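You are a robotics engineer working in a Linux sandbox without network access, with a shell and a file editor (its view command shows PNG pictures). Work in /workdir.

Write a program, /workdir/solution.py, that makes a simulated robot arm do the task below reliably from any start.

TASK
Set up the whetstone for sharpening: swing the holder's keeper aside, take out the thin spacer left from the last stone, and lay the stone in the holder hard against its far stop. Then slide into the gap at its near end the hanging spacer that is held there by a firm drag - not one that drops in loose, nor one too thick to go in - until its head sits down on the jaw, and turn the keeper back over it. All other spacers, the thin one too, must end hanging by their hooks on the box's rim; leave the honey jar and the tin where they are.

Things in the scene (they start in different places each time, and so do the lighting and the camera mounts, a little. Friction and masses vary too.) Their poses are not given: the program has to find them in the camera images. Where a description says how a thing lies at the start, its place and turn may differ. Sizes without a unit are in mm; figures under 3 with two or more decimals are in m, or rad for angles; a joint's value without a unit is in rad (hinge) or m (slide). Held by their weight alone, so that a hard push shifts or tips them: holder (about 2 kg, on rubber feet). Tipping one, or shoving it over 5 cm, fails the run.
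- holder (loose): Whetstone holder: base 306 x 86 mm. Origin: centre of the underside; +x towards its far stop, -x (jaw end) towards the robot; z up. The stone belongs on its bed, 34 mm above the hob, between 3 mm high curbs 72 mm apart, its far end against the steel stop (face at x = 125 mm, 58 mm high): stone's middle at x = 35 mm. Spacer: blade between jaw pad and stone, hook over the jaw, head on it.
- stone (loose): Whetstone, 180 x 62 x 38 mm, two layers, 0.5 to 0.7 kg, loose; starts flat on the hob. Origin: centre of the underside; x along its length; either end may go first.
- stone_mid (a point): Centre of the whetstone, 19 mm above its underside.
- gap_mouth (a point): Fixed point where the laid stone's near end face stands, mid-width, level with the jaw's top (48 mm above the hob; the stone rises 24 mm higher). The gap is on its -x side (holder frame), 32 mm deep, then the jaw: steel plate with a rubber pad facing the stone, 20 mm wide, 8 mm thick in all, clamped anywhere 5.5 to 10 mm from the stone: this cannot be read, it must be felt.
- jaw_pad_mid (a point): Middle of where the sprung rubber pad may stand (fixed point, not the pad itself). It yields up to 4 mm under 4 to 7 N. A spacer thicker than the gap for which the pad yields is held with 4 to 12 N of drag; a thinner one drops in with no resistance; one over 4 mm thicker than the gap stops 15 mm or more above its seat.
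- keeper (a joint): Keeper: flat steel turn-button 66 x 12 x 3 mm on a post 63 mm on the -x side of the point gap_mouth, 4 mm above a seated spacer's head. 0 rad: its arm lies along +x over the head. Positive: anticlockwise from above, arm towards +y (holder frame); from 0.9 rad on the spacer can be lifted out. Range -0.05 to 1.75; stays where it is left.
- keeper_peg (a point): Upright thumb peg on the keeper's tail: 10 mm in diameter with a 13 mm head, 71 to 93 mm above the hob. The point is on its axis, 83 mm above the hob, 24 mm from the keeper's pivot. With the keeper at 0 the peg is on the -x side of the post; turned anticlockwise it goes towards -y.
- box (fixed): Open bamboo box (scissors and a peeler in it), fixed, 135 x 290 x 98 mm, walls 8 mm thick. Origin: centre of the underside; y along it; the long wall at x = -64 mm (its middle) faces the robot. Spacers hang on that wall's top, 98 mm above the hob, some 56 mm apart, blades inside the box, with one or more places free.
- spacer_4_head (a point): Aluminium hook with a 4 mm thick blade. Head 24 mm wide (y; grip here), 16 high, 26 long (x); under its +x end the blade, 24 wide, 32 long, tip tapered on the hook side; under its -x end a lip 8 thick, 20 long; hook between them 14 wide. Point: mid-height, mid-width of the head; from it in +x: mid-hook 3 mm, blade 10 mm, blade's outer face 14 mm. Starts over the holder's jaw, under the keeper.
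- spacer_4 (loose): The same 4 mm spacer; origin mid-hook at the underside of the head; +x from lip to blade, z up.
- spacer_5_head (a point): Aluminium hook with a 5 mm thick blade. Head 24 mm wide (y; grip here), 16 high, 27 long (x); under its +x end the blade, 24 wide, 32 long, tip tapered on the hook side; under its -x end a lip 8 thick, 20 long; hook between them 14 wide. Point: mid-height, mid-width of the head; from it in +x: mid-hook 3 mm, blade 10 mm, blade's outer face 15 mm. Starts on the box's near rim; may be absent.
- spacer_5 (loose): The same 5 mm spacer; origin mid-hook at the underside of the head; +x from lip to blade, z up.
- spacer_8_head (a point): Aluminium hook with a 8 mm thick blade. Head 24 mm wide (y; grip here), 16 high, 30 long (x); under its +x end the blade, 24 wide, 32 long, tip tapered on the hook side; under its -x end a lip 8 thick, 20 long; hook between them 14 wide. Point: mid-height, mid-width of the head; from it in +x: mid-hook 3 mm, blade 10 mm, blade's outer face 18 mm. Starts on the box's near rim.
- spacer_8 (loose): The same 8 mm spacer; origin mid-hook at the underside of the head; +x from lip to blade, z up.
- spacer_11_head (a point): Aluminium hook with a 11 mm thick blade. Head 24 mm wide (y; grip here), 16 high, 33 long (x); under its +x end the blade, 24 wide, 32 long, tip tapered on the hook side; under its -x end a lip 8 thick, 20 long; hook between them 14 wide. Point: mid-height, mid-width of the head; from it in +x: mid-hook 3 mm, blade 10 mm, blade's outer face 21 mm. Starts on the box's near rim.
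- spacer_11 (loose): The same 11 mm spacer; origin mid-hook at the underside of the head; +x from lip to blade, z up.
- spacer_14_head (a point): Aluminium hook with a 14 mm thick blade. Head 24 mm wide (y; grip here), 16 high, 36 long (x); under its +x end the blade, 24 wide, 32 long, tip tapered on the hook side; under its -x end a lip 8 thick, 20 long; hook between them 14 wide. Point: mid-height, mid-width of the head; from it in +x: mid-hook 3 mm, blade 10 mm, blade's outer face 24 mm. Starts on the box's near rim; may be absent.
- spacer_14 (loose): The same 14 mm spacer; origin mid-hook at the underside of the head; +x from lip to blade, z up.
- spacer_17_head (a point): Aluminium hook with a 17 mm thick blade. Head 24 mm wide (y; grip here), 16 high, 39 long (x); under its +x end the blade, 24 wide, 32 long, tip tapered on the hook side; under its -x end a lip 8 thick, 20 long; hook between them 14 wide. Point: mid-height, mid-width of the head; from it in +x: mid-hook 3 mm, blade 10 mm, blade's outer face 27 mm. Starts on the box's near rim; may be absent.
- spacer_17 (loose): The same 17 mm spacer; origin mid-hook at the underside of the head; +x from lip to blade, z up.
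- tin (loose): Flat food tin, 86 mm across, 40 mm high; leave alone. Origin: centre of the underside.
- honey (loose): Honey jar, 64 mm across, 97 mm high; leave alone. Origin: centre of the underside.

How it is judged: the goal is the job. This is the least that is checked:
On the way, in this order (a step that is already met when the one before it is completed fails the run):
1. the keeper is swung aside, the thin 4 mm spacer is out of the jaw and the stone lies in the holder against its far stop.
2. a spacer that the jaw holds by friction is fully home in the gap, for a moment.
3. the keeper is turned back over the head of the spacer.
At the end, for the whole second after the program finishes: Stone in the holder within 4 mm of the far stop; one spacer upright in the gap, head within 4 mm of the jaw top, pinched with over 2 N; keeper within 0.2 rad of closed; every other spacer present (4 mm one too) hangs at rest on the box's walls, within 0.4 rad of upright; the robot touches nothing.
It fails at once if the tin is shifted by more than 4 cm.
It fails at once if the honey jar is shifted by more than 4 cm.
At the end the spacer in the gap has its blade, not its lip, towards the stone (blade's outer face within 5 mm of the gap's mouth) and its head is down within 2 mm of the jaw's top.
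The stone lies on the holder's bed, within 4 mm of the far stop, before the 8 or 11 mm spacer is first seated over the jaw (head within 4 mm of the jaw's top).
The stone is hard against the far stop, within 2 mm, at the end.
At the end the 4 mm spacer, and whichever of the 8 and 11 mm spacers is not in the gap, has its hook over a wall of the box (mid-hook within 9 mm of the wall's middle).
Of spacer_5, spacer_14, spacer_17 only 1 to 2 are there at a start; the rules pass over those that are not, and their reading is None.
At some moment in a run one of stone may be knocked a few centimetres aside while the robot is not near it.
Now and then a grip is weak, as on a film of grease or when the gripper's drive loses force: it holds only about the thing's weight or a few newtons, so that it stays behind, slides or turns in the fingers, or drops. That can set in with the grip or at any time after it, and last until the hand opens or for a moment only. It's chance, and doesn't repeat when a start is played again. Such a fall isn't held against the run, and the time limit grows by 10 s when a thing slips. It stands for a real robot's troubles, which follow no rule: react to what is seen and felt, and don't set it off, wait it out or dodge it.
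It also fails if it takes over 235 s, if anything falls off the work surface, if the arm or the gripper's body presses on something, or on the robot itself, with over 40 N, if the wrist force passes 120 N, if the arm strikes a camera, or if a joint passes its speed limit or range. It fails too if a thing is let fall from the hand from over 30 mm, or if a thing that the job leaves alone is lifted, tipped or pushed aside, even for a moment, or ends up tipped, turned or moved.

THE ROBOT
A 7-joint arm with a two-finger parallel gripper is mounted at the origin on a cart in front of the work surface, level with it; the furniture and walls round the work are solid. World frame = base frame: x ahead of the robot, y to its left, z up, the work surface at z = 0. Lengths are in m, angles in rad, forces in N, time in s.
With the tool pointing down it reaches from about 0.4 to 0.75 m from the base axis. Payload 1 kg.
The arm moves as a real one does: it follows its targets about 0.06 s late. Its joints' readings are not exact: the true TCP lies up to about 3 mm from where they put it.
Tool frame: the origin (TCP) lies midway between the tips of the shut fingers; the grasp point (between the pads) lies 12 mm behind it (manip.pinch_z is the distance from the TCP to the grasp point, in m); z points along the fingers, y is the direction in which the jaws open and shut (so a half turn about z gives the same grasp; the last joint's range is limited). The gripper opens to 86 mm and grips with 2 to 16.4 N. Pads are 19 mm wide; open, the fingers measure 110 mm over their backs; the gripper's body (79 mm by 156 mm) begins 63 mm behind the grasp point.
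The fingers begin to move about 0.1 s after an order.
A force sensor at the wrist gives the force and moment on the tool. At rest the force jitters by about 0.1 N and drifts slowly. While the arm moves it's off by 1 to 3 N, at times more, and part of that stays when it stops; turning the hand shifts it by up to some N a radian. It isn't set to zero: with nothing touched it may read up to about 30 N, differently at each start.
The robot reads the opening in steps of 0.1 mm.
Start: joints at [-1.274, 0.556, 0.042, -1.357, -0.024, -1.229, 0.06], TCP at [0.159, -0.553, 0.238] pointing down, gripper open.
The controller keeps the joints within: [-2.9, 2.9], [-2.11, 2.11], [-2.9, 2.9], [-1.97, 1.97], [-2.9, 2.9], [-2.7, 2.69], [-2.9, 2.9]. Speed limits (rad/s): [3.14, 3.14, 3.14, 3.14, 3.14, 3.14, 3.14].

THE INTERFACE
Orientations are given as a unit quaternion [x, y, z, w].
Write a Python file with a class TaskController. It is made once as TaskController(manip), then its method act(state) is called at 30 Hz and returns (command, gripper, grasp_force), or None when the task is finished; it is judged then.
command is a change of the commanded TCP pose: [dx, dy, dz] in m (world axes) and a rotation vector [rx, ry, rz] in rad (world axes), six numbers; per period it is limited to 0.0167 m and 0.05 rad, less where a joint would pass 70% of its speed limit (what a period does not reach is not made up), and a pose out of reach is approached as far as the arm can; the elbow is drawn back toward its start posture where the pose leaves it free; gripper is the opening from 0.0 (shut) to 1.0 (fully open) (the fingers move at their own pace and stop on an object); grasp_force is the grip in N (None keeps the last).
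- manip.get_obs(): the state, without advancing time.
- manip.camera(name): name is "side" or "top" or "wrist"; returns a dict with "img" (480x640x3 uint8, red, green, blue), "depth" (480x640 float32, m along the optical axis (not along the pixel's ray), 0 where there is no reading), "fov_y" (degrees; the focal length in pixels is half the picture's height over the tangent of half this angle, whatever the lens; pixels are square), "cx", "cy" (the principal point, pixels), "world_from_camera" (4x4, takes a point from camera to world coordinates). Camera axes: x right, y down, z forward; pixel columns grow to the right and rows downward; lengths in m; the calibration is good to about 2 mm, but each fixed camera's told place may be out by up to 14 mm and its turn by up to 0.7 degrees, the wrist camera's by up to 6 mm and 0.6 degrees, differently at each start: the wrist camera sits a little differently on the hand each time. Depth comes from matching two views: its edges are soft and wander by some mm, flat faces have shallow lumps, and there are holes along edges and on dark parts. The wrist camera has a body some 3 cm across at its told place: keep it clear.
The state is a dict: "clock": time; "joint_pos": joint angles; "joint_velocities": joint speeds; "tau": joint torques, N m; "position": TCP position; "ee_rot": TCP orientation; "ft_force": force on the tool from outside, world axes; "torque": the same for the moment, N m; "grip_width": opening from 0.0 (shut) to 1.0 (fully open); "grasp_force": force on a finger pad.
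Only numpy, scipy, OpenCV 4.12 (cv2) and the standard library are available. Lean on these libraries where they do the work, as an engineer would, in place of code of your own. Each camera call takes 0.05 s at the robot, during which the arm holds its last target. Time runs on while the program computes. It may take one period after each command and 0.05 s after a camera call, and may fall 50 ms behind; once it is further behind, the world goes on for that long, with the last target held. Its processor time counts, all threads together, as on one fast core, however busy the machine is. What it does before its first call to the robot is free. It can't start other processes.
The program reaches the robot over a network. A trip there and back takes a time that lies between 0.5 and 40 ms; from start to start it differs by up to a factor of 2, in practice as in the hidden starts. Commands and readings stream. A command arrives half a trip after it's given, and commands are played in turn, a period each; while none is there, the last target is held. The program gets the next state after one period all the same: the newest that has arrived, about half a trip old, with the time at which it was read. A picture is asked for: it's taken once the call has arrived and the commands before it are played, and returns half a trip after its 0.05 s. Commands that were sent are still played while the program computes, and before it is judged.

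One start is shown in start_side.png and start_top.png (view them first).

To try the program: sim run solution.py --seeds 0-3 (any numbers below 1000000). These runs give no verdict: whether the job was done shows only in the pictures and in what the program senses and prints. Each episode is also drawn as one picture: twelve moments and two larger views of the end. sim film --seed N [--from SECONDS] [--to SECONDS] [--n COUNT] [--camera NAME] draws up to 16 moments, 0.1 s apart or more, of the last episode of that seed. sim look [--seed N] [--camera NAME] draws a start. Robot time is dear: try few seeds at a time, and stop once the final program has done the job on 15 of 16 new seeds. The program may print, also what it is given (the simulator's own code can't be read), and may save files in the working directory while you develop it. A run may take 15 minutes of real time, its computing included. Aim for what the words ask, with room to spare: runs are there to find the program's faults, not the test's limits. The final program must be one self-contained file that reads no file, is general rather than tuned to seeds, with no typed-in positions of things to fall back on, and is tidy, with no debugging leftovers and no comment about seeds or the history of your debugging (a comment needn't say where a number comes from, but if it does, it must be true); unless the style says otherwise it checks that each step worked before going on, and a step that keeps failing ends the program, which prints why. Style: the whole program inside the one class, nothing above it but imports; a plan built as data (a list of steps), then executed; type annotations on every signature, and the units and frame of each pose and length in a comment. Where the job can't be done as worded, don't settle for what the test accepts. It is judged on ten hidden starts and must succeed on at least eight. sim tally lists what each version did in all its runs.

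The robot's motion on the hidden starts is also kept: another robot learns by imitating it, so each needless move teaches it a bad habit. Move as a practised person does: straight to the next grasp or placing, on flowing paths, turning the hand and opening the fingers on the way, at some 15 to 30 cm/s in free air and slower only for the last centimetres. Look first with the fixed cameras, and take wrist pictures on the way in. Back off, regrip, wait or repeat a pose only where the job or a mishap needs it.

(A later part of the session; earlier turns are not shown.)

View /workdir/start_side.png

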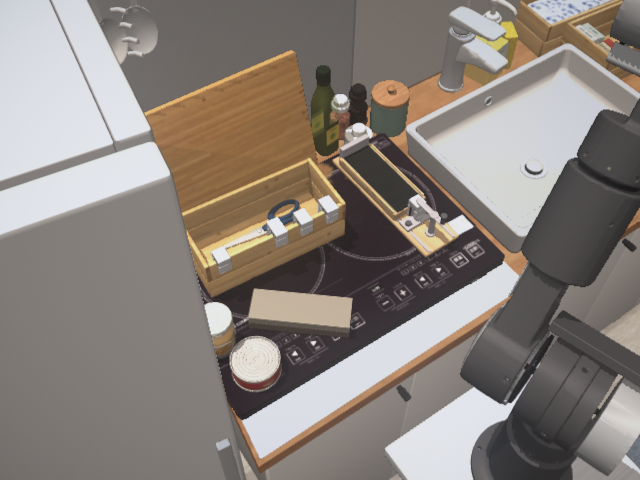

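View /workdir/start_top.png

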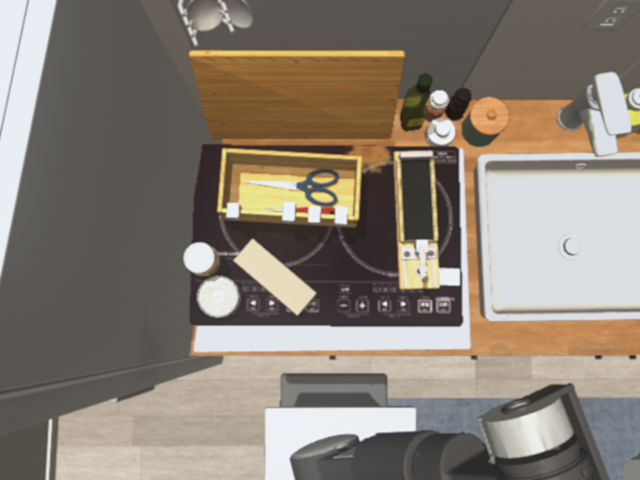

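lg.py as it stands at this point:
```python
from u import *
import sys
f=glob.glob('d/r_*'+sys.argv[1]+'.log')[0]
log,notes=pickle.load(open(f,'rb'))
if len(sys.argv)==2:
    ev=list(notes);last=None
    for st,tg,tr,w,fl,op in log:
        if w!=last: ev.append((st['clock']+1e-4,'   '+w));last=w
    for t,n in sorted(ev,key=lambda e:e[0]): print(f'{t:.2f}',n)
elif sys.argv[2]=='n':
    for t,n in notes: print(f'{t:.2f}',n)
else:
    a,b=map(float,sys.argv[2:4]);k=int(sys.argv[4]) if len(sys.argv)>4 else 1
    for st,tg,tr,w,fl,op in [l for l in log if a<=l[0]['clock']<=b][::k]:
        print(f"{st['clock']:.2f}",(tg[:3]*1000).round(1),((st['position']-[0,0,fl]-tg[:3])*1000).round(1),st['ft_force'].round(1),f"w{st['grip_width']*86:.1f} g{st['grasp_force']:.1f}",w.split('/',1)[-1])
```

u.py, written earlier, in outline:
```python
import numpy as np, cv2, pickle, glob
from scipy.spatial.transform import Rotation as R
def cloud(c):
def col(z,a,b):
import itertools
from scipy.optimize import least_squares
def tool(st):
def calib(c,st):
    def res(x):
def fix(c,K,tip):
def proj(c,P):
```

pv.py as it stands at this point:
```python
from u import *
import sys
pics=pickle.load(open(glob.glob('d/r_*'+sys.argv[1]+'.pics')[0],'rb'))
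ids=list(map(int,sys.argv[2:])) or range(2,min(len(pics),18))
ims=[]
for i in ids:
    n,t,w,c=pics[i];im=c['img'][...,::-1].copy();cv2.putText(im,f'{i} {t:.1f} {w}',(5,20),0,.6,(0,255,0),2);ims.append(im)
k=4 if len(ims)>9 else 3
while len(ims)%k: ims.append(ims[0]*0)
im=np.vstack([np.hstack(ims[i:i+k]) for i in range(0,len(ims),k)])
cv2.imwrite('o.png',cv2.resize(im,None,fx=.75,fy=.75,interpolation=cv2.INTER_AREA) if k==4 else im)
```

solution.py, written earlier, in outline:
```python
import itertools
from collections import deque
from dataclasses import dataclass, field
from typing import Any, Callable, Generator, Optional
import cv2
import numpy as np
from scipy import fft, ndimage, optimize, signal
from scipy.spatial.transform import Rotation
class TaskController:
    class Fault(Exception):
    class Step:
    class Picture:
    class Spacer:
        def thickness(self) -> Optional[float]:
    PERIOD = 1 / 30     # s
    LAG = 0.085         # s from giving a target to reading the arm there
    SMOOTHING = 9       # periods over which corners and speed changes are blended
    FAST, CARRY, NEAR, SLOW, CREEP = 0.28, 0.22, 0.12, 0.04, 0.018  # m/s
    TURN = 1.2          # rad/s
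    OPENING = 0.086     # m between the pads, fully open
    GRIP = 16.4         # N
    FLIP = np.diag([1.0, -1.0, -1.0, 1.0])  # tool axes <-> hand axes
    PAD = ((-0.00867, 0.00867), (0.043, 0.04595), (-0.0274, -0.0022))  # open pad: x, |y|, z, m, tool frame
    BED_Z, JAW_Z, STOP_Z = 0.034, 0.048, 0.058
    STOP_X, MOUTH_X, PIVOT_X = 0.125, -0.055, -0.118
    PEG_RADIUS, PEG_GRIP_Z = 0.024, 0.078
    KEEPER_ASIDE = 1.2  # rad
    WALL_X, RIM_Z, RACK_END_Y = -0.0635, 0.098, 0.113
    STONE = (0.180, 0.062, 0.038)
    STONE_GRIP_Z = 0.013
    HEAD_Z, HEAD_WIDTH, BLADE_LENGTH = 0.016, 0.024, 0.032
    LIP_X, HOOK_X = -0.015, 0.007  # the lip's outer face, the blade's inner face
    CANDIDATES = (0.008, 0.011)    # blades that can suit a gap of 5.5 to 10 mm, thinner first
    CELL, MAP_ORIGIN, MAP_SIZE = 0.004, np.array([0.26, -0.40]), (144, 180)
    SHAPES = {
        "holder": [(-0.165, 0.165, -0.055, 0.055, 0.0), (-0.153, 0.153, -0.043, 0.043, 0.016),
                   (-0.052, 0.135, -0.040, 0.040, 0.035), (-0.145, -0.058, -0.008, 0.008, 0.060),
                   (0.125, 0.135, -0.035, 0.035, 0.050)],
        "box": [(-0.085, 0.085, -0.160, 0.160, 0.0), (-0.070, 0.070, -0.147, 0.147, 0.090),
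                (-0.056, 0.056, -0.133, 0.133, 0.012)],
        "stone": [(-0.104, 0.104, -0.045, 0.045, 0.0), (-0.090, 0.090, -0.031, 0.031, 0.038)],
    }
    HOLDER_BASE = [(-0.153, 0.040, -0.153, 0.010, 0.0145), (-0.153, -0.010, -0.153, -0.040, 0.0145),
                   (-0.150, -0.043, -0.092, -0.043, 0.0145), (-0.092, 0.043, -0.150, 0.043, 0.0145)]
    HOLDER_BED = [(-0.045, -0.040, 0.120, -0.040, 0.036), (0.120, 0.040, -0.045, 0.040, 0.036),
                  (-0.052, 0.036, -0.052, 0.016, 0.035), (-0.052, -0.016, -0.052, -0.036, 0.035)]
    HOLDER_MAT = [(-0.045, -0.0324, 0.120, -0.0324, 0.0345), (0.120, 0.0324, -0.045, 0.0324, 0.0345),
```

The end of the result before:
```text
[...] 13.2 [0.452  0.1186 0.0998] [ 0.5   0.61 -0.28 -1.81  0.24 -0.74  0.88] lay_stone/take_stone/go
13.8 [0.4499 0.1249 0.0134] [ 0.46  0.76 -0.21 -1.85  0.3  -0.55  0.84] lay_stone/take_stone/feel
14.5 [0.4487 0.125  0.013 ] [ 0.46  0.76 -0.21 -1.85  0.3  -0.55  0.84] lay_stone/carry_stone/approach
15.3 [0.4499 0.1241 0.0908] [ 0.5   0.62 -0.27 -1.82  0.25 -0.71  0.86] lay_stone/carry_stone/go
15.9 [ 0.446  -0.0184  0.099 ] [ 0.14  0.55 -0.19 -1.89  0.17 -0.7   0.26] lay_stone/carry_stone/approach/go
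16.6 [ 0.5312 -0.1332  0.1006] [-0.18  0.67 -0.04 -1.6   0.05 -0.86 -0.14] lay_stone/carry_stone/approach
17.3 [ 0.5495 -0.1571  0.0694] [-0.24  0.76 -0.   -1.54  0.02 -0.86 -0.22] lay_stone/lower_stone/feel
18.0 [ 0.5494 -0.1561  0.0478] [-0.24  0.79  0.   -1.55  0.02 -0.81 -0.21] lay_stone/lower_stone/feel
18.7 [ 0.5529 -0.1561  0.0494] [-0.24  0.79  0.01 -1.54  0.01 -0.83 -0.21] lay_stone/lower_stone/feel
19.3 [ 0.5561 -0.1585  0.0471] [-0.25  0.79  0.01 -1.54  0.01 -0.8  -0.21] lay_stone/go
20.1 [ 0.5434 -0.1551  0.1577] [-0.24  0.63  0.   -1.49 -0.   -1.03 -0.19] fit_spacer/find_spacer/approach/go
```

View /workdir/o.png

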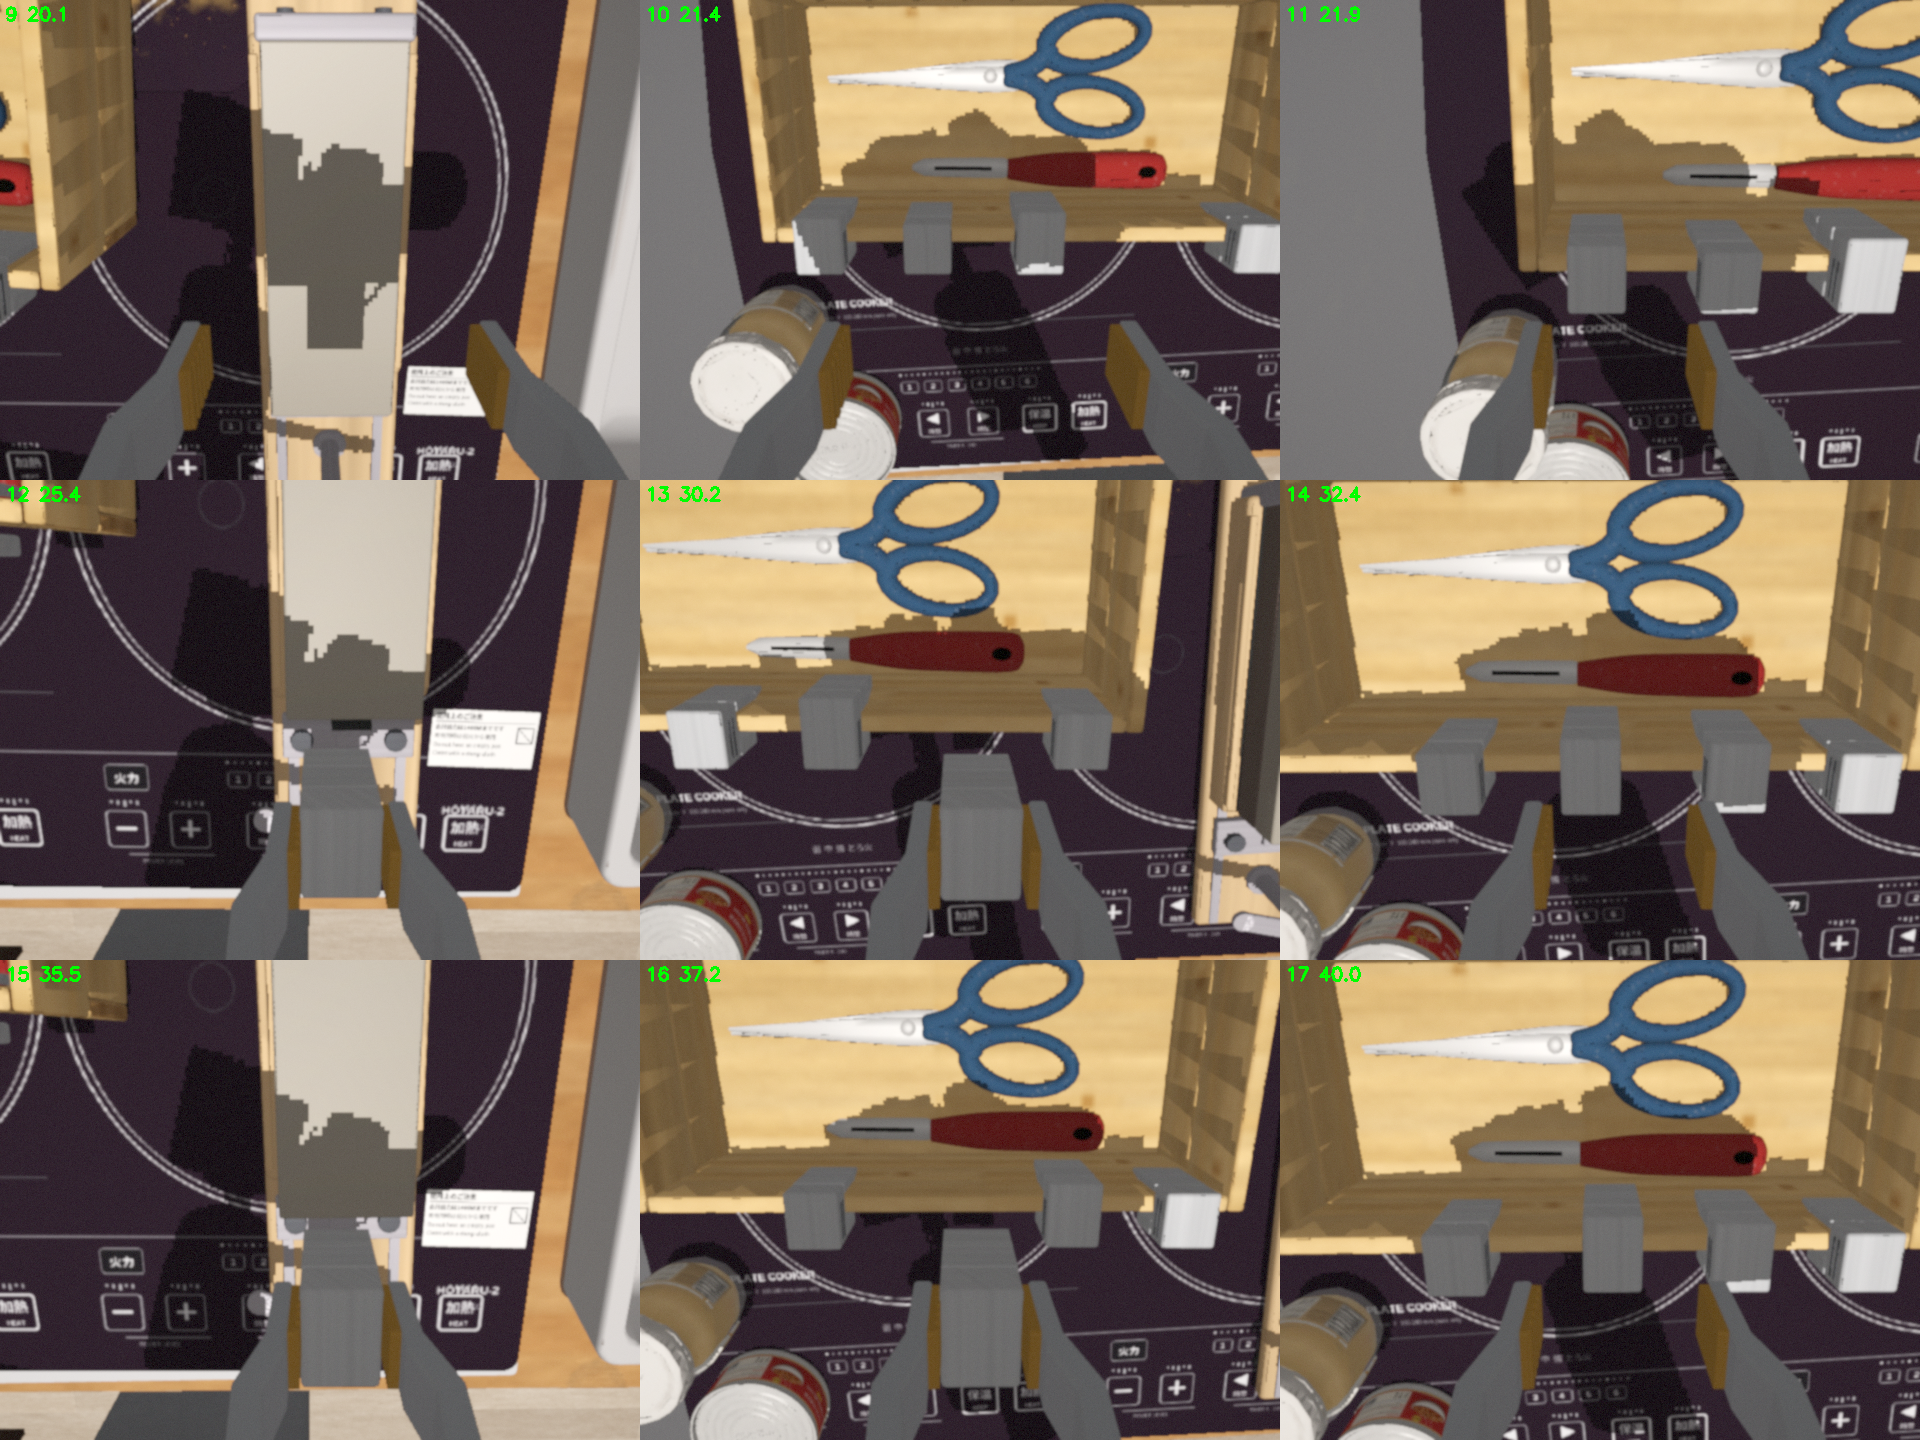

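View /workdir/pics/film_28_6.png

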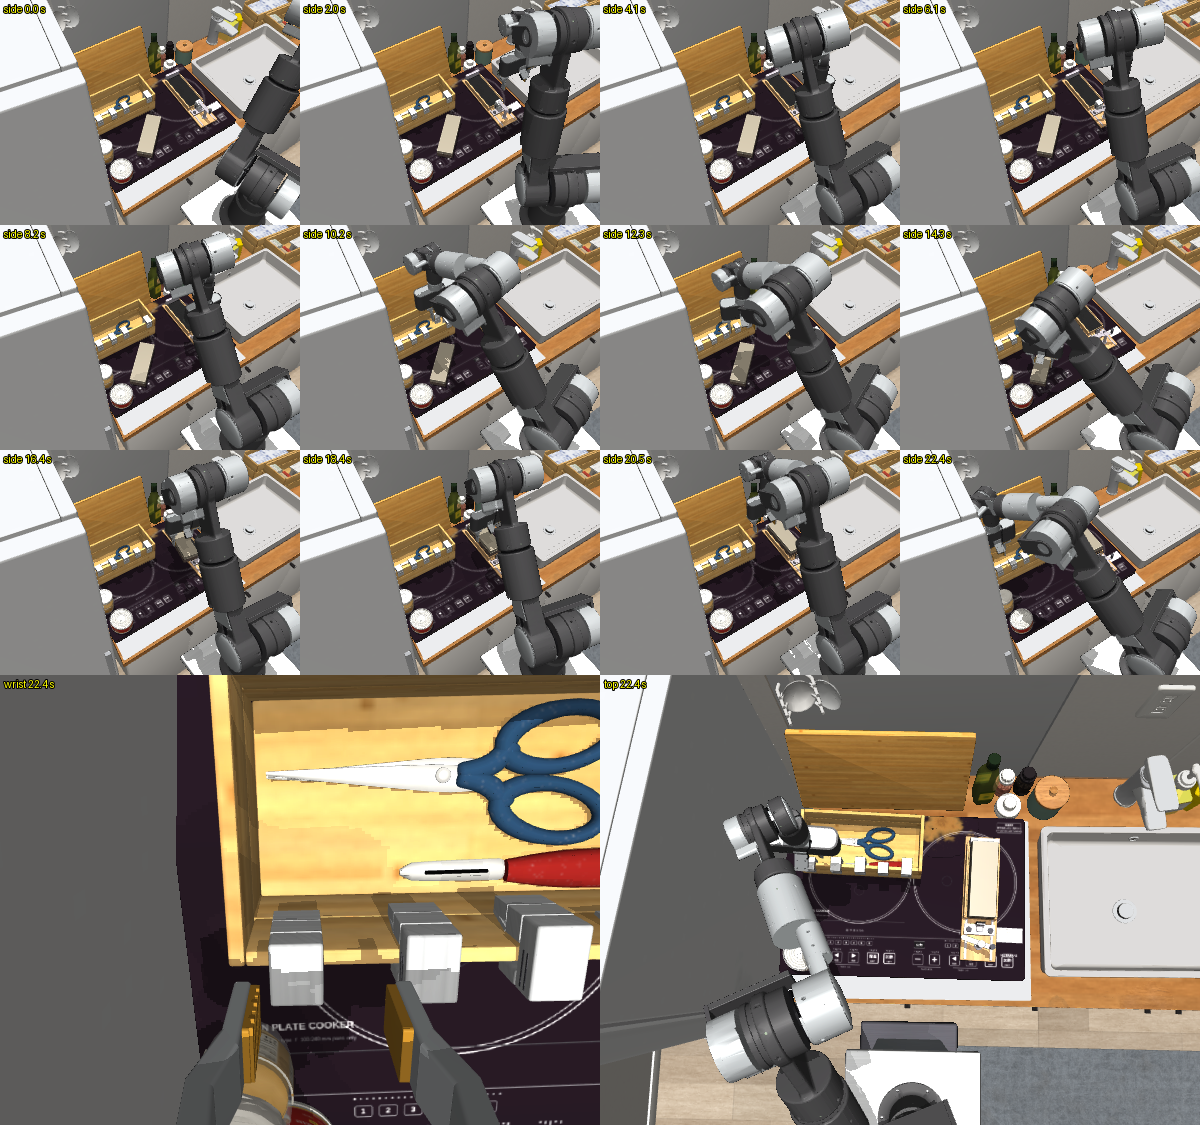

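```bash
cd /workdir; python3 lg.py 1790 27.2 29.6 3; echo; python3 lg.py 1792 18.2 21.4 3; cat > v7.py <<'E'
from u import *
from solution import TaskController as TC
# fridge
pics=pickle.load(open(glob.glob('d/r_*1790.pics')[0],'rb'))
t=TC(None);log,_=pickle.load(open(glob.glob('d/r_*1790.log')[0],'rb'));t.state=log[0][0];t._calibrate_wrist(pics[0][3])
class M:
    def camera(s,n): return s.c
t.manip=M()
for i in(2,3,10,11):
    t.manip.c=pics[i][3];p=t._snap();W=p.points;m=(W[...,2]>.02)&(W[...,1]>.3)&(W[...,0]>.53)
    if m.sum()>100: P=W[m];print(np.percentile(P,[5,50,95],axis=0),np.linalg.lstsq(np.c_[P[:,0]-.55,P[:,2],np.ones(len(P))],P[:,1],rcond=None)[0])
W=cloud(pics[1][3]);m=(W[...,1]>.3)&(W[...,2]>.15)&(W[...,0]<.75)
im=np.full((900,1800,3),255,np.uint8)
for P,c in((W[m],(0,0,0)),):
    for p in P[::2]: cv2.circle(im,(int(p[1]*1000),int(850-p[0]*1000)),0,c);cv2.circle(im,(int(p[1]*1000)+400,int(850-p[2]*1000)),0,c)
# arm points in link frames
log,pics,fd=pickle.load(open(sorted(glob.glob('d/p1_*'))[0],'rb'))
def fk(q):
    sg=(1,1,1,-1,1,-1,1);r=np.eye(3);Rs=[]
    for i,a in enumerate('zyzyzyz'): r=r@R.from_euler(a,sg[i]*q[i]).as_matrix();Rs.append(r)
    s=np.array([0,0,.2822])+Rs[0]@[0,.0943,0];e=s+Rs[1]@[0,0,.4531]+Rs[2]@[0,-.0725,0];w=e+Rs[3]@[0,0,.3519]+Rs[4]@[0,-.0459,0]
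    return Rs,e,w
for n,c,a,b in pics:
    if n=='side' and a['position'][1]>0:
        Rs,e,w=fk(a['joint_pos']);P=cloud(c).reshape(-1,3)
        for k,(o,r) in enumerate(((e,Rs[2]),(w,Rs[4]))):
            L=(P-o)@r;L=L[(np.linalg.norm(L[:,[0,2]],axis=1)<.1)&(abs(L[:,1])<.2)]
            for p in L: cv2.circle(im,(int(1400+p[1]*2000),int(400+400*k-np.hypot(p[0],p[2])*2000)),0,(255,0,0))
im[50::100]//=2;im[:,::100]//=2
cv2.imwrite('o2.png',im)
for f in glob.glob('d/r_*.log'):
    log,_=pickle.load(open(f,'rb'));o=[]
    for l in log[::3]:
        Rs,e,w=fk(l[0]['joint_pos']);o.append(np.r_[e+Rs[2]@[0,.1,0],w,l[0]['joint_pos'][0]])
    o=np.array(o);print(f,o[o[:,1].argmax()][[0,1,2,6]],o[o[:,4].argmax(),3:])
E
python3 v7.py; python3 pv.py 1792 5 6 9 10 11 13
```

View /workdir/o.png

View /workdir/o2.png

```text
27.23 [ 452.  -144.3   79.5] [-3.9  0.5  3.3] [-0.5 -0.8  1.1] w24.0 g16.4 insert/slide_down
27.32 [ 452.  -144.3   76.7] [-4.   1.1  4.7] [ 0.2 -0.3  0.3] w24.0 g16.4 insert/slide_down
27.43 [ 452.  -144.3   73.9] [-4.1  1.4  4.8] [ 1.7 -0.1 -0.5] w24.0 g16.4 insert/slide_down
27.52 [ 452.  -144.3   71.1] [-4.2  1.4  4.3] [ 2.7 -0.  -1.5] w24.0 g16.4 insert/slide_down
27.62 [ 452.  -144.3   68.3] [-5.7  1.4  3.5] [ 3.   0.  -1.3] w24.0 g16.4 insert/slide_down
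27.73 [ 452.  -144.3   65.5] [-5.3  0.9  3.6] [ 3.2 -0.4 -0.3] w24.0 g16.4 insert/slide_down
27.82 [ 452.  -144.3   62.7] [-5.2  0.6  3.6] [ 3.4 -0.2 -0.4] w24.0 g16.4 insert/slide_down
27.93 [ 452.  -144.3   59.9] [-4.7 -0.2  3.9] [4.5 0.1 0.3] w24.0 g16.4 insert/slide_down
28.02 [ 452.  -144.3   57.1] [-4.7 -1.   3.8] [ 3.9  0.1 -0.3] w24.0 g16.4 insert/slide_down
28.12 [ 452.  -144.3   54.5] [-4.6 -1.4  3.5] [ 4.4 -0.3 -0.1] w24.0 g16.4 insert/slide_down
28.23 [ 452.  -144.3   52.5] [-4.6 -1.5  2.9] [ 4.5 -0.5 -0.2] w24.0 g16.4 insert/slide_down
28.32 [ 452.  -144.3   51.1] [-4.6 -1.5  2. ] [ 4.3 -0.1  0.3] w24.0 g16.4 insert/slide_down
28.43 [ 452.  -144.3   50. ] [-4.5 -1.6  1.7] [4.2 0.2 0.2] w24.0 g16.4 insert/slide_down
28.52 [ 452.  -144.3   49. ] [-4.5 -1.5  1.6] [ 3.2  0.1 -0.6] w24.0 g16.4 insert/slide_down
28.62 [ 452.  -144.3   49. ] [-4.4 -1.4  1.4] [ 1.3 -0.2  6.8] w24.0 g16.4 lift/go
28.73 [ 452.  -144.3   51.2] [-4.4 -1.4 -0.8] [ 0.4 -0.1  9.6] w24.0 g16.4 lift/go
28.82 [ 452.  -144.3   57.3] [-4.4 -1.4 -6.9] [ 1.5 -0.9  7.4] w24.0 g16.4 lift/go
28.93 [ 452.  -144.3   65.9] [ -4.5   0.8 -14.6] [ 4.  -1.2 -3.1] w24.0 g16.4 lift/go
29.02 [ 452.  -144.3   77.9] [ -4.1   4.3 -17.3] [ 1.4  0.5 -1.8] w24.0 g16.4 lift/go
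29.12 [ 452.1 -144.1   93.8] [ -3.9   5.  -20.9] [-1.3 -0.6 -3.2] w24.0 g16.4 hang/arc_to/go
29.23 [ 453.9 -140.1  112.5] [ -5.2   2.3 -23.6] [-1.9 -0.2 -4. ] w24.0 g16.4 hang/arc_to/go
29.32 [ 459.  -129.1  133.9] [ -7.8  -6.6 -25.8] [-0.8 -1.2 -1.5] w24.0 g16.4 hang/arc_to/go
29.43 [ 466.1 -113.8  155.4] [ -2.7 -11.7 -23.5] [ 3.6 -0.1  0.1] w24.0 g16.4 hang/arc_to/go
29.52 [474.9 -94.6 168.7] [ -4.8 -14.6 -15.1] [ 1.7 -0.3 -0.2] w24.0 g16.4 hang/arc_to/go

18.22 [ 580.7 -186.8  147.7] [0.2 2.7 8.8] [-6.2 -0.3 -7.4] w62.2 g16.4 lower_stone/go
18.32 [ 580.7 -186.8  137.3] [ 3.7  2.7 13.5] [-7.2 -0.2 -7.6] w62.2 g16.4 lower_stone/go
18.42 [ 580.8 -186.8  125.1] [ 4.8 -0.7 16.1] [-5.8 -2.  -6.3] w62.2 g16.4 lower_stone/go
18.52 [ 580.8 -186.8  113. ] [-0.3 -1.1 12.6] [-7.6 -1.3 -8.2] w62.2 g16.4 lower_stone/go
18.62 [ 580.9 -186.7  100.8] [-0.3 -0.5 11.5] [-6.7 -0.3 -8.1] w62.2 g16.4 lower_stone/go
18.72 [ 580.9 -186.7   89.1] [ 0.5 -0.5 11.6] [-6.3 -0.5 -7.8] w62.2 g16.4 lower_stone/feel
18.82 [ 581.  -186.7   80.4] [-0.3 -0.8  8.2] [-6.8 -0.6 -8.7] w62.2 g16.4 lower_stone/feel
18.92 [ 581.  -186.7   75.3] [-1.1 -0.5  3.8] [-7.  -0.8 -8.6] w62.2 g16.4 lower_stone/feel
19.02 [ 581.  -186.7   71.4] [-0.3 -0.4  3.1] [-6.5 -0.7 -7.8] w62.2 g16.4 lower_stone/feel
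19.12 [ 581.  -186.7   67.5] [ 0.6 -0.8  3.2] [-6.6 -1.1 -8.2] w62.2 g16.4 lower_stone/feel
19.22 [ 581.  -186.7   63.6] [-0.6 -0.2  2.7] [-7.  -0.9 -7.7] w62.2 g16.4 lower_stone/feel
19.32 [ 581.  -186.7   59.7] [-0.1  0.   2.9] [-6.  -0.9 -7.6] w62.2 g16.4 lower_stone/feel
19.42 [ 581.  -186.7   55.8] [0.2 0.  3.4] [-6.9 -0.8 -7.9] w62.2 g16.4 lower_stone/feel
19.52 [ 581.  -186.7   52.4] [ 0.2 -0.1  3.4] [-6.3 -0.5 -7.7] w62.2 g16.4 lower_stone/feel
19.62 [ 581.  -186.7   50.8] [ 0.2 -0.2  2. ] [-6.3 -0.4 -7.8] w62.2 g16.4 lower_stone/feel
19.72 [ 581.  -186.7   50.6] [-0.1  0.1 -0.3] [-6.9 -0.8 -7.7] w62.2 g16.4 lower_stone/feel
19.82 [ 581.2 -186.7   50.6] [-0.9  0.2 -2.1] [-7.1  0.1 -4.6] w62.2 g16.4 lower_stone/feel
19.92 [ 582.2 -186.9   50.6] [-1.9  0.3 -2.1] [-6.9 -0.4 -6.2] w62.2 g16.4 lower_stone/feel
20.02 [ 583.9 -187.    50.6] [-3.1  0.3 -1.5] [-6.7 -0.7 -8.2] w62.2 g16.4 lower_stone/feel
20.12 [ 585.6 -187.3   50.6] [-3.2  0.2 -0.1] [-6.4 -0.5 -7.3] w62.2 g16.4 lower_stone/feel
20.22 [ 587.4 -187.5   50.6] [-4.6  0.5 -0.3] [-6.6 -0.5 -7.7] w62.2 g16.4 lower_stone/feel
20.32 [ 589.1 -187.7   50.6] [-4.7  0.6 -0.1] [-7.6 -0.7 -7.5] w62.2 g16.4 lower_stone/feel
20.42 [ 588.8 -187.6   50.5] [-4.4  0.5  0.1] [-10.6   0.6  -7. ] w62.2 g16.4 lower_stone/feel
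20.52 [ 588.8 -187.6   50. ] [-4.4  0.5  1. ] [-12.3   0.7  -8.3] w62.2 g16.4 lower_stone/feel
20.62 [ 588.8 -187.6   48.7] [-4.2  0.4  2.9] [-13.1   0.8  -8.2] w62.2 g16.4 lower_stone/feel
20.72 [ 588.8 -187.6   47. ] [-4.2  0.4  4. ] [-14.6   1.8  -5. ] w62.2 g16.4 lower_stone/feel
20.82 [ 588.8 -187.6   45.2] [-4.2  0.4  4.8] [-15.5   2.1  -3.2] w62.2 g16.4 lower_stone/feel
20.92 [ 584.6 -187.3   49.4] [ 0.  0. -0.] [-16.3   3.1   1.8] w62.2 g16.4 release
21.02 [ 584.6 -187.3   49.4] [ 0.  -0.8  2.1] [-9.   2.7 -8.6] w62.2 g16.4 release
21.12 [ 584.6 -187.3   49.7] [ 6.2 -5.8  7.3] [-4.3 -1.9 -0.5] w70.9 g0.0 go
21.22 [ 584.6 -187.3   55.7] [ 2.  -0.8 -2.4] [-6.1 -0.6 -3.6] w78.8 g0.0 go
21.32 [ 584.6 -187.3   72.3] [ -0.4   0.8 -15.9] [-5.3 -0.7 -2.3] w79.9 g0.0 approach/go
[[0.5373 0.3126 0.0238]
 [0.6058 0.3232 0.0542]
 [0.6817 0.3327 0.0853]] [-0.1326  0.0038  0.3304]
[[0.5376 0.3149 0.0331]
 [0.6043 0.3234 0.1068]
 [0.668  0.3322 0.1499]] [-0.1324  0.0008  0.3305]
d/r_28525_1790.log [0.2232 0.2607 0.6016 0.5052] [0.5641 0.2262 0.4607 0.3856]
d/r_31968_1538.log [ 0.2753  0.082   0.653  -0.1463] [ 0.4023 -0.1519  0.3895 -0.2046]
d/r_72054_1792.log [0.2819 0.2577 0.5533 0.4271] [0.5799 0.1604 0.4414 0.2918]
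d/r_31968_1637.log [0.2278 0.2321 0.6202 0.4125] [0.5479 0.1324 0.4576 0.2858]
d/r_12856_1821.log [0.2308 0.2467 0.6073 0.4551] [0.5501 0.1737 0.4767 0.3532]
d/r_30328_1824.log [0.2299 0.2489 0.6066 0.4593] [0.4478 0.1222 0.338  0.4712]
d/r_8356_1789.log [0.2421 0.2266 0.6138 0.3803] [0.5534 0.1838 0.4752 0.3647]
d/r_2406_1788.log [0.2473 0.1903 0.6324 0.257 ] [0.5773 0.1119 0.4093 0.2298]
```

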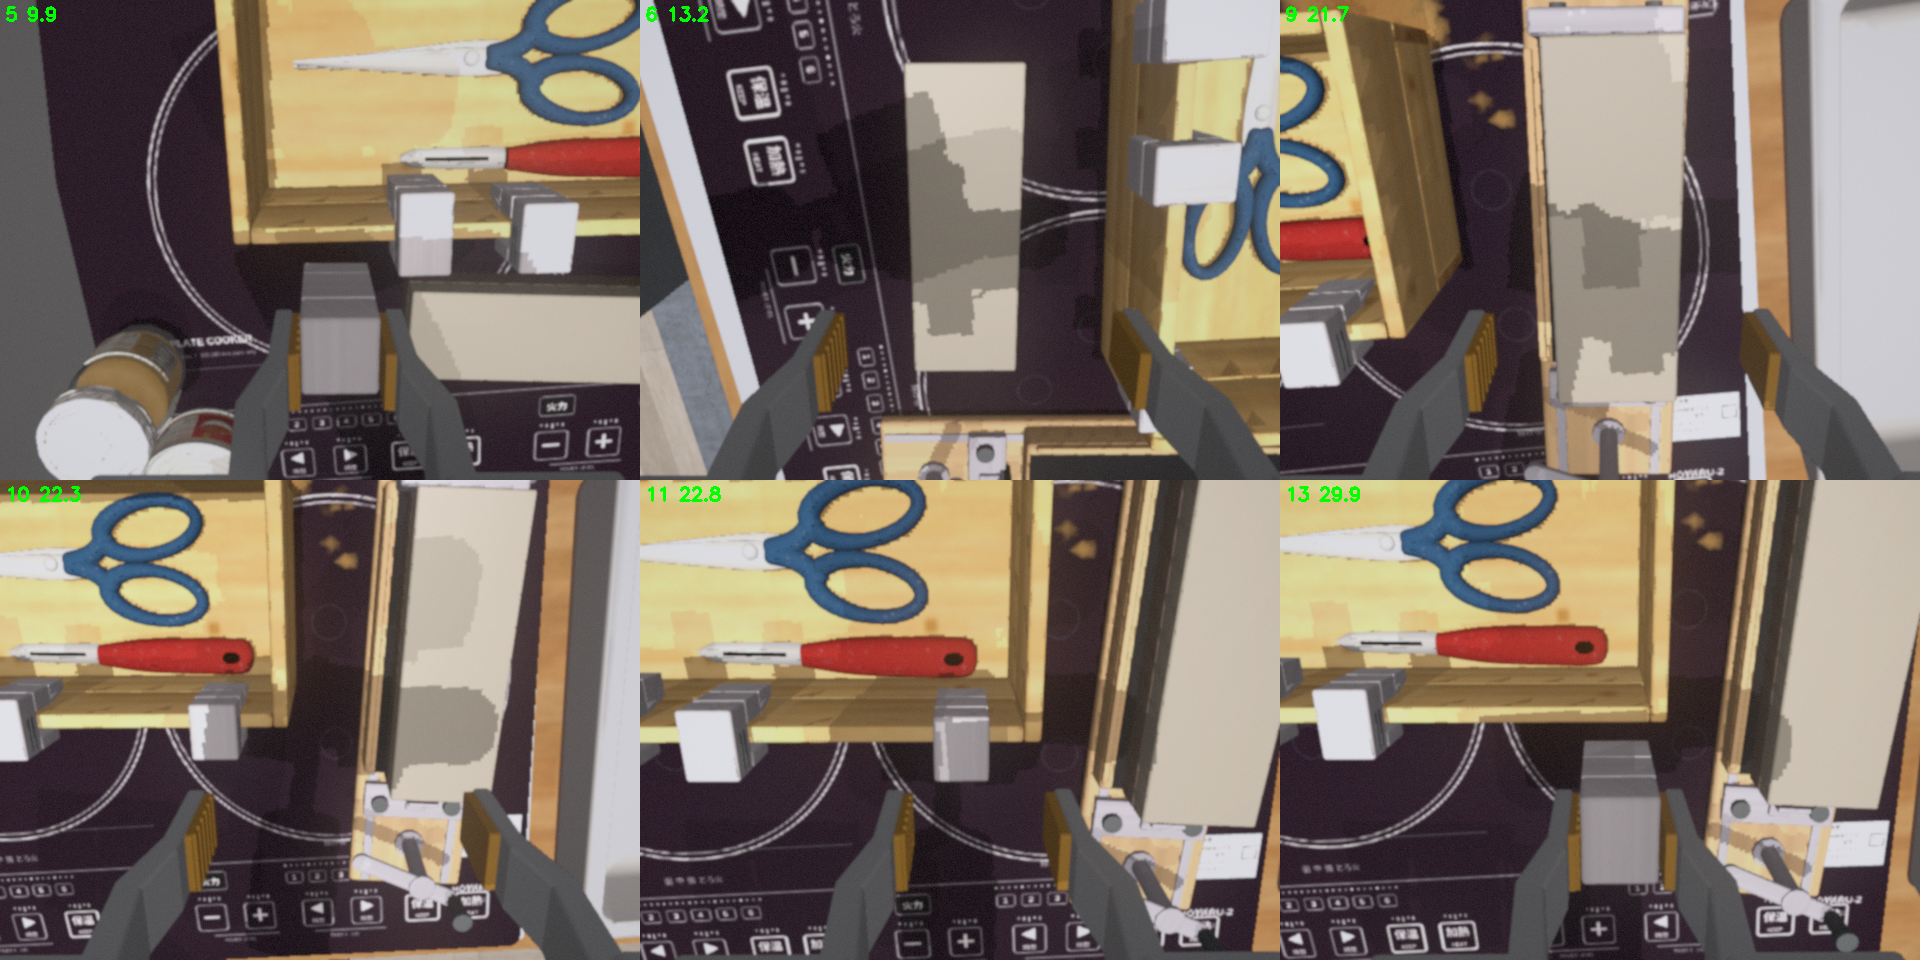

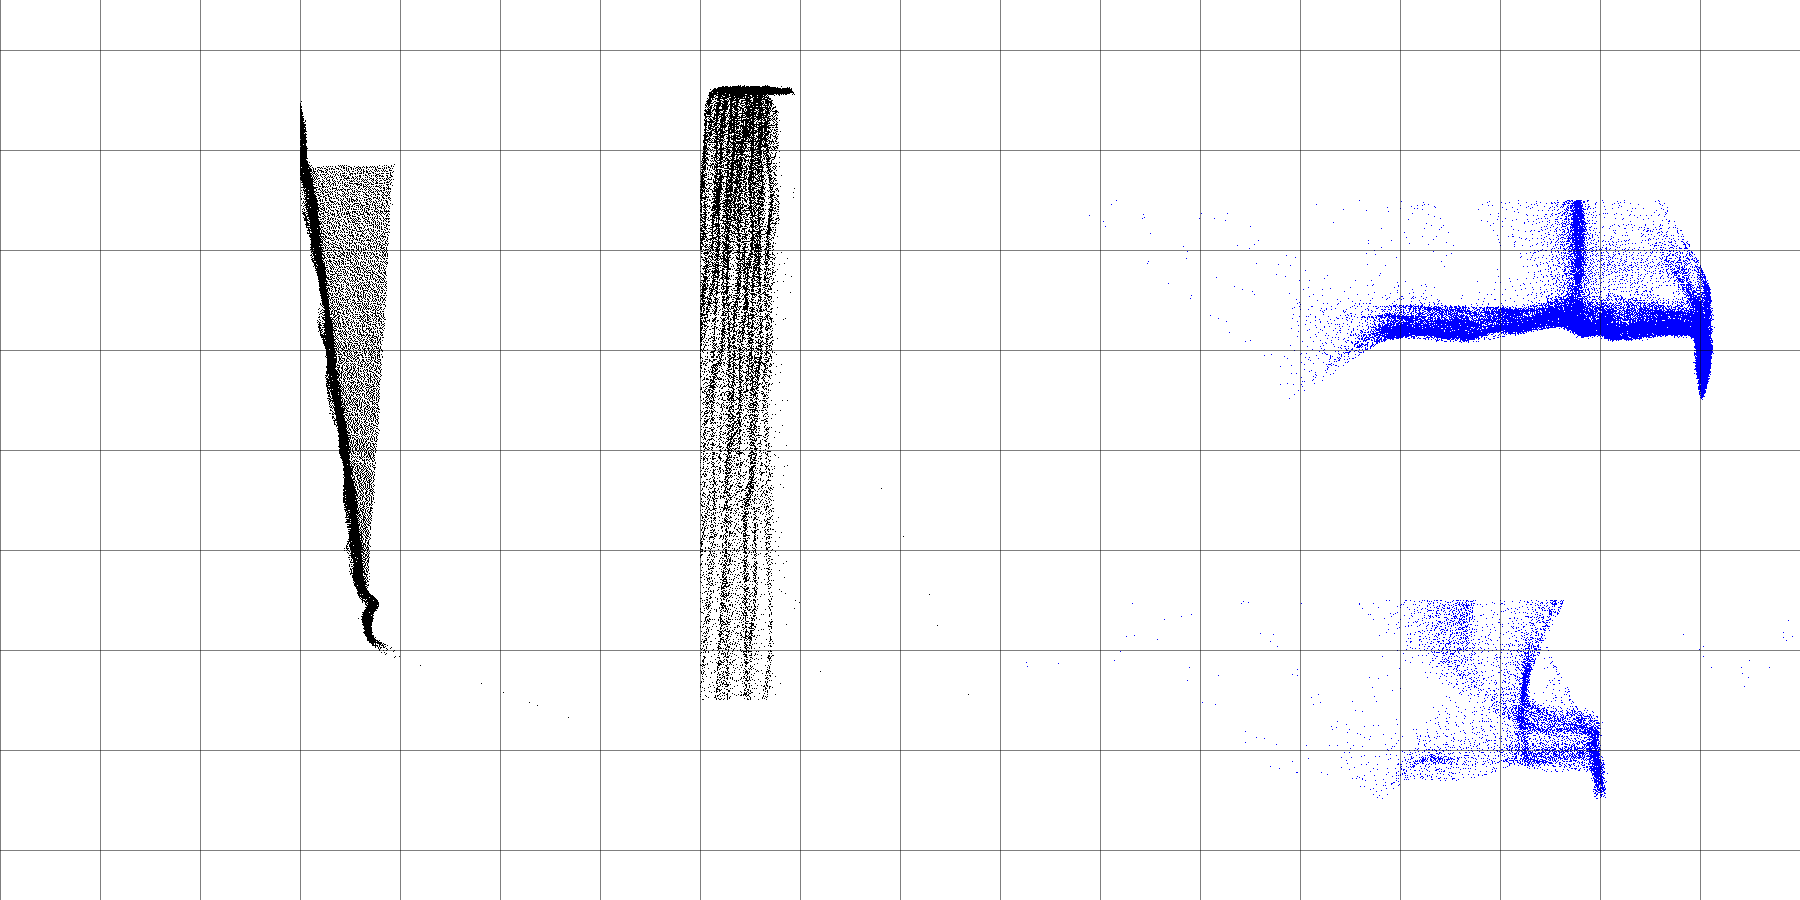

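```bash
cd /workdir; cat > off.py <<'E'
from u import *
from solution import TaskController as TC
class M:
    def camera(s,n): return s.c
def load(i):
    pics=pickle.load(open(glob.glob(f'd/r_*{i}.pics')[0],'rb'));log,notes=pickle.load(open(glob.glob(f'd/r_*{i}.log')[0],'rb'))
    t=TC(M());t.state=log[0][0];t._calibrate_wrist(pics[0][3])
    def snap(k): t.manip.c=pics[k][3];return t._snap()
    t.pics=pics
    return t,snap
def spy(t):
    o=t._edge
    def f(p,fr,e,r,c):
        v=o(p,fr,e,r,c)
        if v is not None: print('C' if c else 'D',r,np.round(np.array(e[:2])*1000),round(v*1000,1),end=' | ')
        return v
    t._edge=f
E
python3 - <<'E'
from off import *
t,snap=load(1792);snap(2);snap(3);spy(t)
for k in(10,13):
    t.box=t._frame(.6372,.0458,0,-.061);t._see_box(snap(k),.02);print(t._pose(t.box),'\n')
for i in(1792,1790,1788,1789,1821):
    t,snap=load(i);o=[]
    for k in range(2,len(t.pics)):
        snap(k);o.append(np.r_[t._pose(t.mount@np.linalg.inv(t.told_mount))[4:],t.floor]*1000)
    print(np.array(o).T.round(1))
E
```

```text
D 0.02 [-68. -18.] -2.6 | D 0.02 [-68. -35.] -3.3 | D 0.02 [-68. -52.] -3.3 | D 0.02 [-68. -70.] -2.4 | D 0.02 [ -68. -122.] -3.1 | D 0.02 [ -62. -145.] -1.1 | D 0.02 [ -45. -145.] -0.3 | D 0.02 [ -27. -145.] 0.3 | D 0.02 [ -10. -145.] -0.5 | D 0.02 [   8. -145.] 0.2 | D 0.02 [  25. -145.] 0.2 | D 0.008 [-68. -18.] 0.6 | D 0.008 [-68. -35.] -0.4 | D 0.008 [-68. -52.] -0.4 | D 0.008 [-68. -70.] 0.6 | D 0.008 [ -68. -122.] -0.4 | D 0.008 [ -62. -145.] -0.5 | D 0.008 [ -45. -145.] 0.1 | D 0.008 [ -27. -145.] 0.3 | D 0.008 [ -10. -145.] -0.3 | D 0.008 [   8. -145.] 0.3 | D 0.008 [  25. -145.] 0.4 | C 0.003 [ -68. -122.] 2.7 | [ 0.6406  0.0456  0.     -0.0665  0.      0.    ] 

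D 0.02 [-68. -18.] -2.5 | D 0.02 [-68. -35.] -2.3 | D 0.02 [-68. -52.] -2.6 | D 0.02 [-68. -70.] -2.5 | D 0.02 [-68. -88.] -1.5 | D 0.02 [ -68. -105.] -1.8 | D 0.02 [ -68. -122.] -1.9 | D 0.02 [ -62. -145.] -1.2 | D 0.02 [ -45. -145.] -1.1 | D 0.02 [ -27. -145.] -1.1 | D 0.02 [ -10. -145.] -1.2 | D 0.02 [   8. -145.] -1.8 | D 0.008 [-68. -18.] -0.1 | D 0.008 [-68. -35.] 0.2 | D 0.008 [-68. -52.] -0.1 | D 0.008 [-68. -70.] -0.4 | D 0.008 [-68. -88.] 0.4 | D 0.008 [ -68. -105.] 0.2 | D 0.008 [ -68. -122.] 0.1 | D 0.008 [ -62. -145.] 0.2 | D 0.008 [ -45. -145.] 0.1 | D 0.008 [ -27. -145.] -0.0 | D 0.008 [ -10. -145.] -0.1 | D 0.008 [   8. -145.] -0.7 | C 0.003 [-68.  35.] 2.2 | C 0.003 [-68. -18.] 2.4 | C 0.003 [-68. -35.] 2.3 | C 0.003 [-68. -52.] -1.8 | C 0.003 [-68. -70.] -2.5 | C 0.003 [ -68. -105.] -2.9 | C 0.003 [ -62. -145.] 1.5 | C 0.003 [ -45. -145.] 1.4 | C 0.003 [ -27. -145.] 1.4 | C 0.003 [ -10. -145.] 1.3 | C 0.003 [   8. -145.] 1.2 | C 0.003 [  25. -145.] 1.2 | [ 0.6386  0.046   0.     -0.0297  0.      0.    ] 

[[-6.6 -6.5 -6.5 -8.3 -1.5 -0.6 -4.  -5.1 -5.9 -6.  -6.9 -6.5 -6.4 -6.7 -6.6 -6.7 -5.4 -6.5]
 [-5.8 -5.4 -5.5 -3.8 -7.5 -6.3 -6.3 -6.6 -6.4 -5.1 -5.1 -5.1 -5.3 -4.9 -5.6 -5.4 -7.  -5.5]
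 [-1.  -0.7 -0.8 -1.2 -0.9 -0.7 -0.9 -1.  -1.2 -1.  -0.9 -1.  -1.  -1.  -0.9 -0.8 -0.7 -0.9]]
[[-6.5 -5.7 -5.7 -6.7 -6.  -4.8 -4.6 -5.6 -8.7 -7.9 -6.6 -7.  -6.9 -6.9 -7.4 -7.9 -6.6 -6.9 -7.2 -6.4 -7.3 -6.6 -6.3 -7.  -7.1 -7.  -7.8 -6.7 -6.5]
 [-8.1 -7.9 -8.5 -7.3 -0.2 -0.7 -9.6 -9.3 -6.6 -5.2 -8.  -7.  -6.4 -8.1 -6.5 -6.7 -8.2 -6.3 -6.5 -8.  -6.6 -6.4 -8.1 -6.4 -6.2 -8.2 -6.4 -6.6 -8.1]
 [ 0.4  0.3  0.2  0.2  0.2  0.2  0.   0.1  0.   0.1  0.2  0.2  0.2  0.2  0.1  0.1  0.2  0.2  0.2  0.2  0.1  0.2  0.2  0.2  0.2  0.2  0.1  0.3  0.2]]
[[-3.4 -2.2 -3.1 -4.8 -1.3 -0.6 -2.  -2.6 -4.4 -3.6 -3.7 -0.7 -2.7]
 [ 1.6  2.   1.1  2.2 -0.1  0.4  0.7  0.5  2.8  1.8  1.8  0.5  0.7]
 [ 0.1  0.  -0.1 -0.2 -0.  -0.1 -0.2 -0.2 -0.2 -0.  -0.1  0.  -0.1]]
[[-5.4 -5.5 -5.7 -7.1 -2.3 -2.3 -3.1 -5.3 -5.6 -5.8 -6.1 -5.7 -3.  -5.6]
 [-5.9 -6.1 -6.2 -4.4 -7.3 -7.5 -8.3 -7.2 -6.1 -5.3 -6.  -6.5 -7.4 -6.8]
 [ 0.4  0.4  0.2  0.3  0.4  0.3 -0.1  0.1  0.3  0.3  0.3  0.2  0.3  0.2]]
[[-3.6 -3.3 -3.1 -4.3 -2.8 -1.9 -2.1 -2.6 -4.2 -3.3 -3.7 -1.5 -3.4]
 [-1.7 -1.7 -2.5  0.8  5.1  5.  -3.4 -3.9 -1.1 -2.2 -2.2 -3.6 -2.5]
 [-1.1 -0.9 -1.1 -1.3 -1.2 -0.7 -1.1 -1.2 -1.2 -1.2 -1.  -1.  -1.2]]
```

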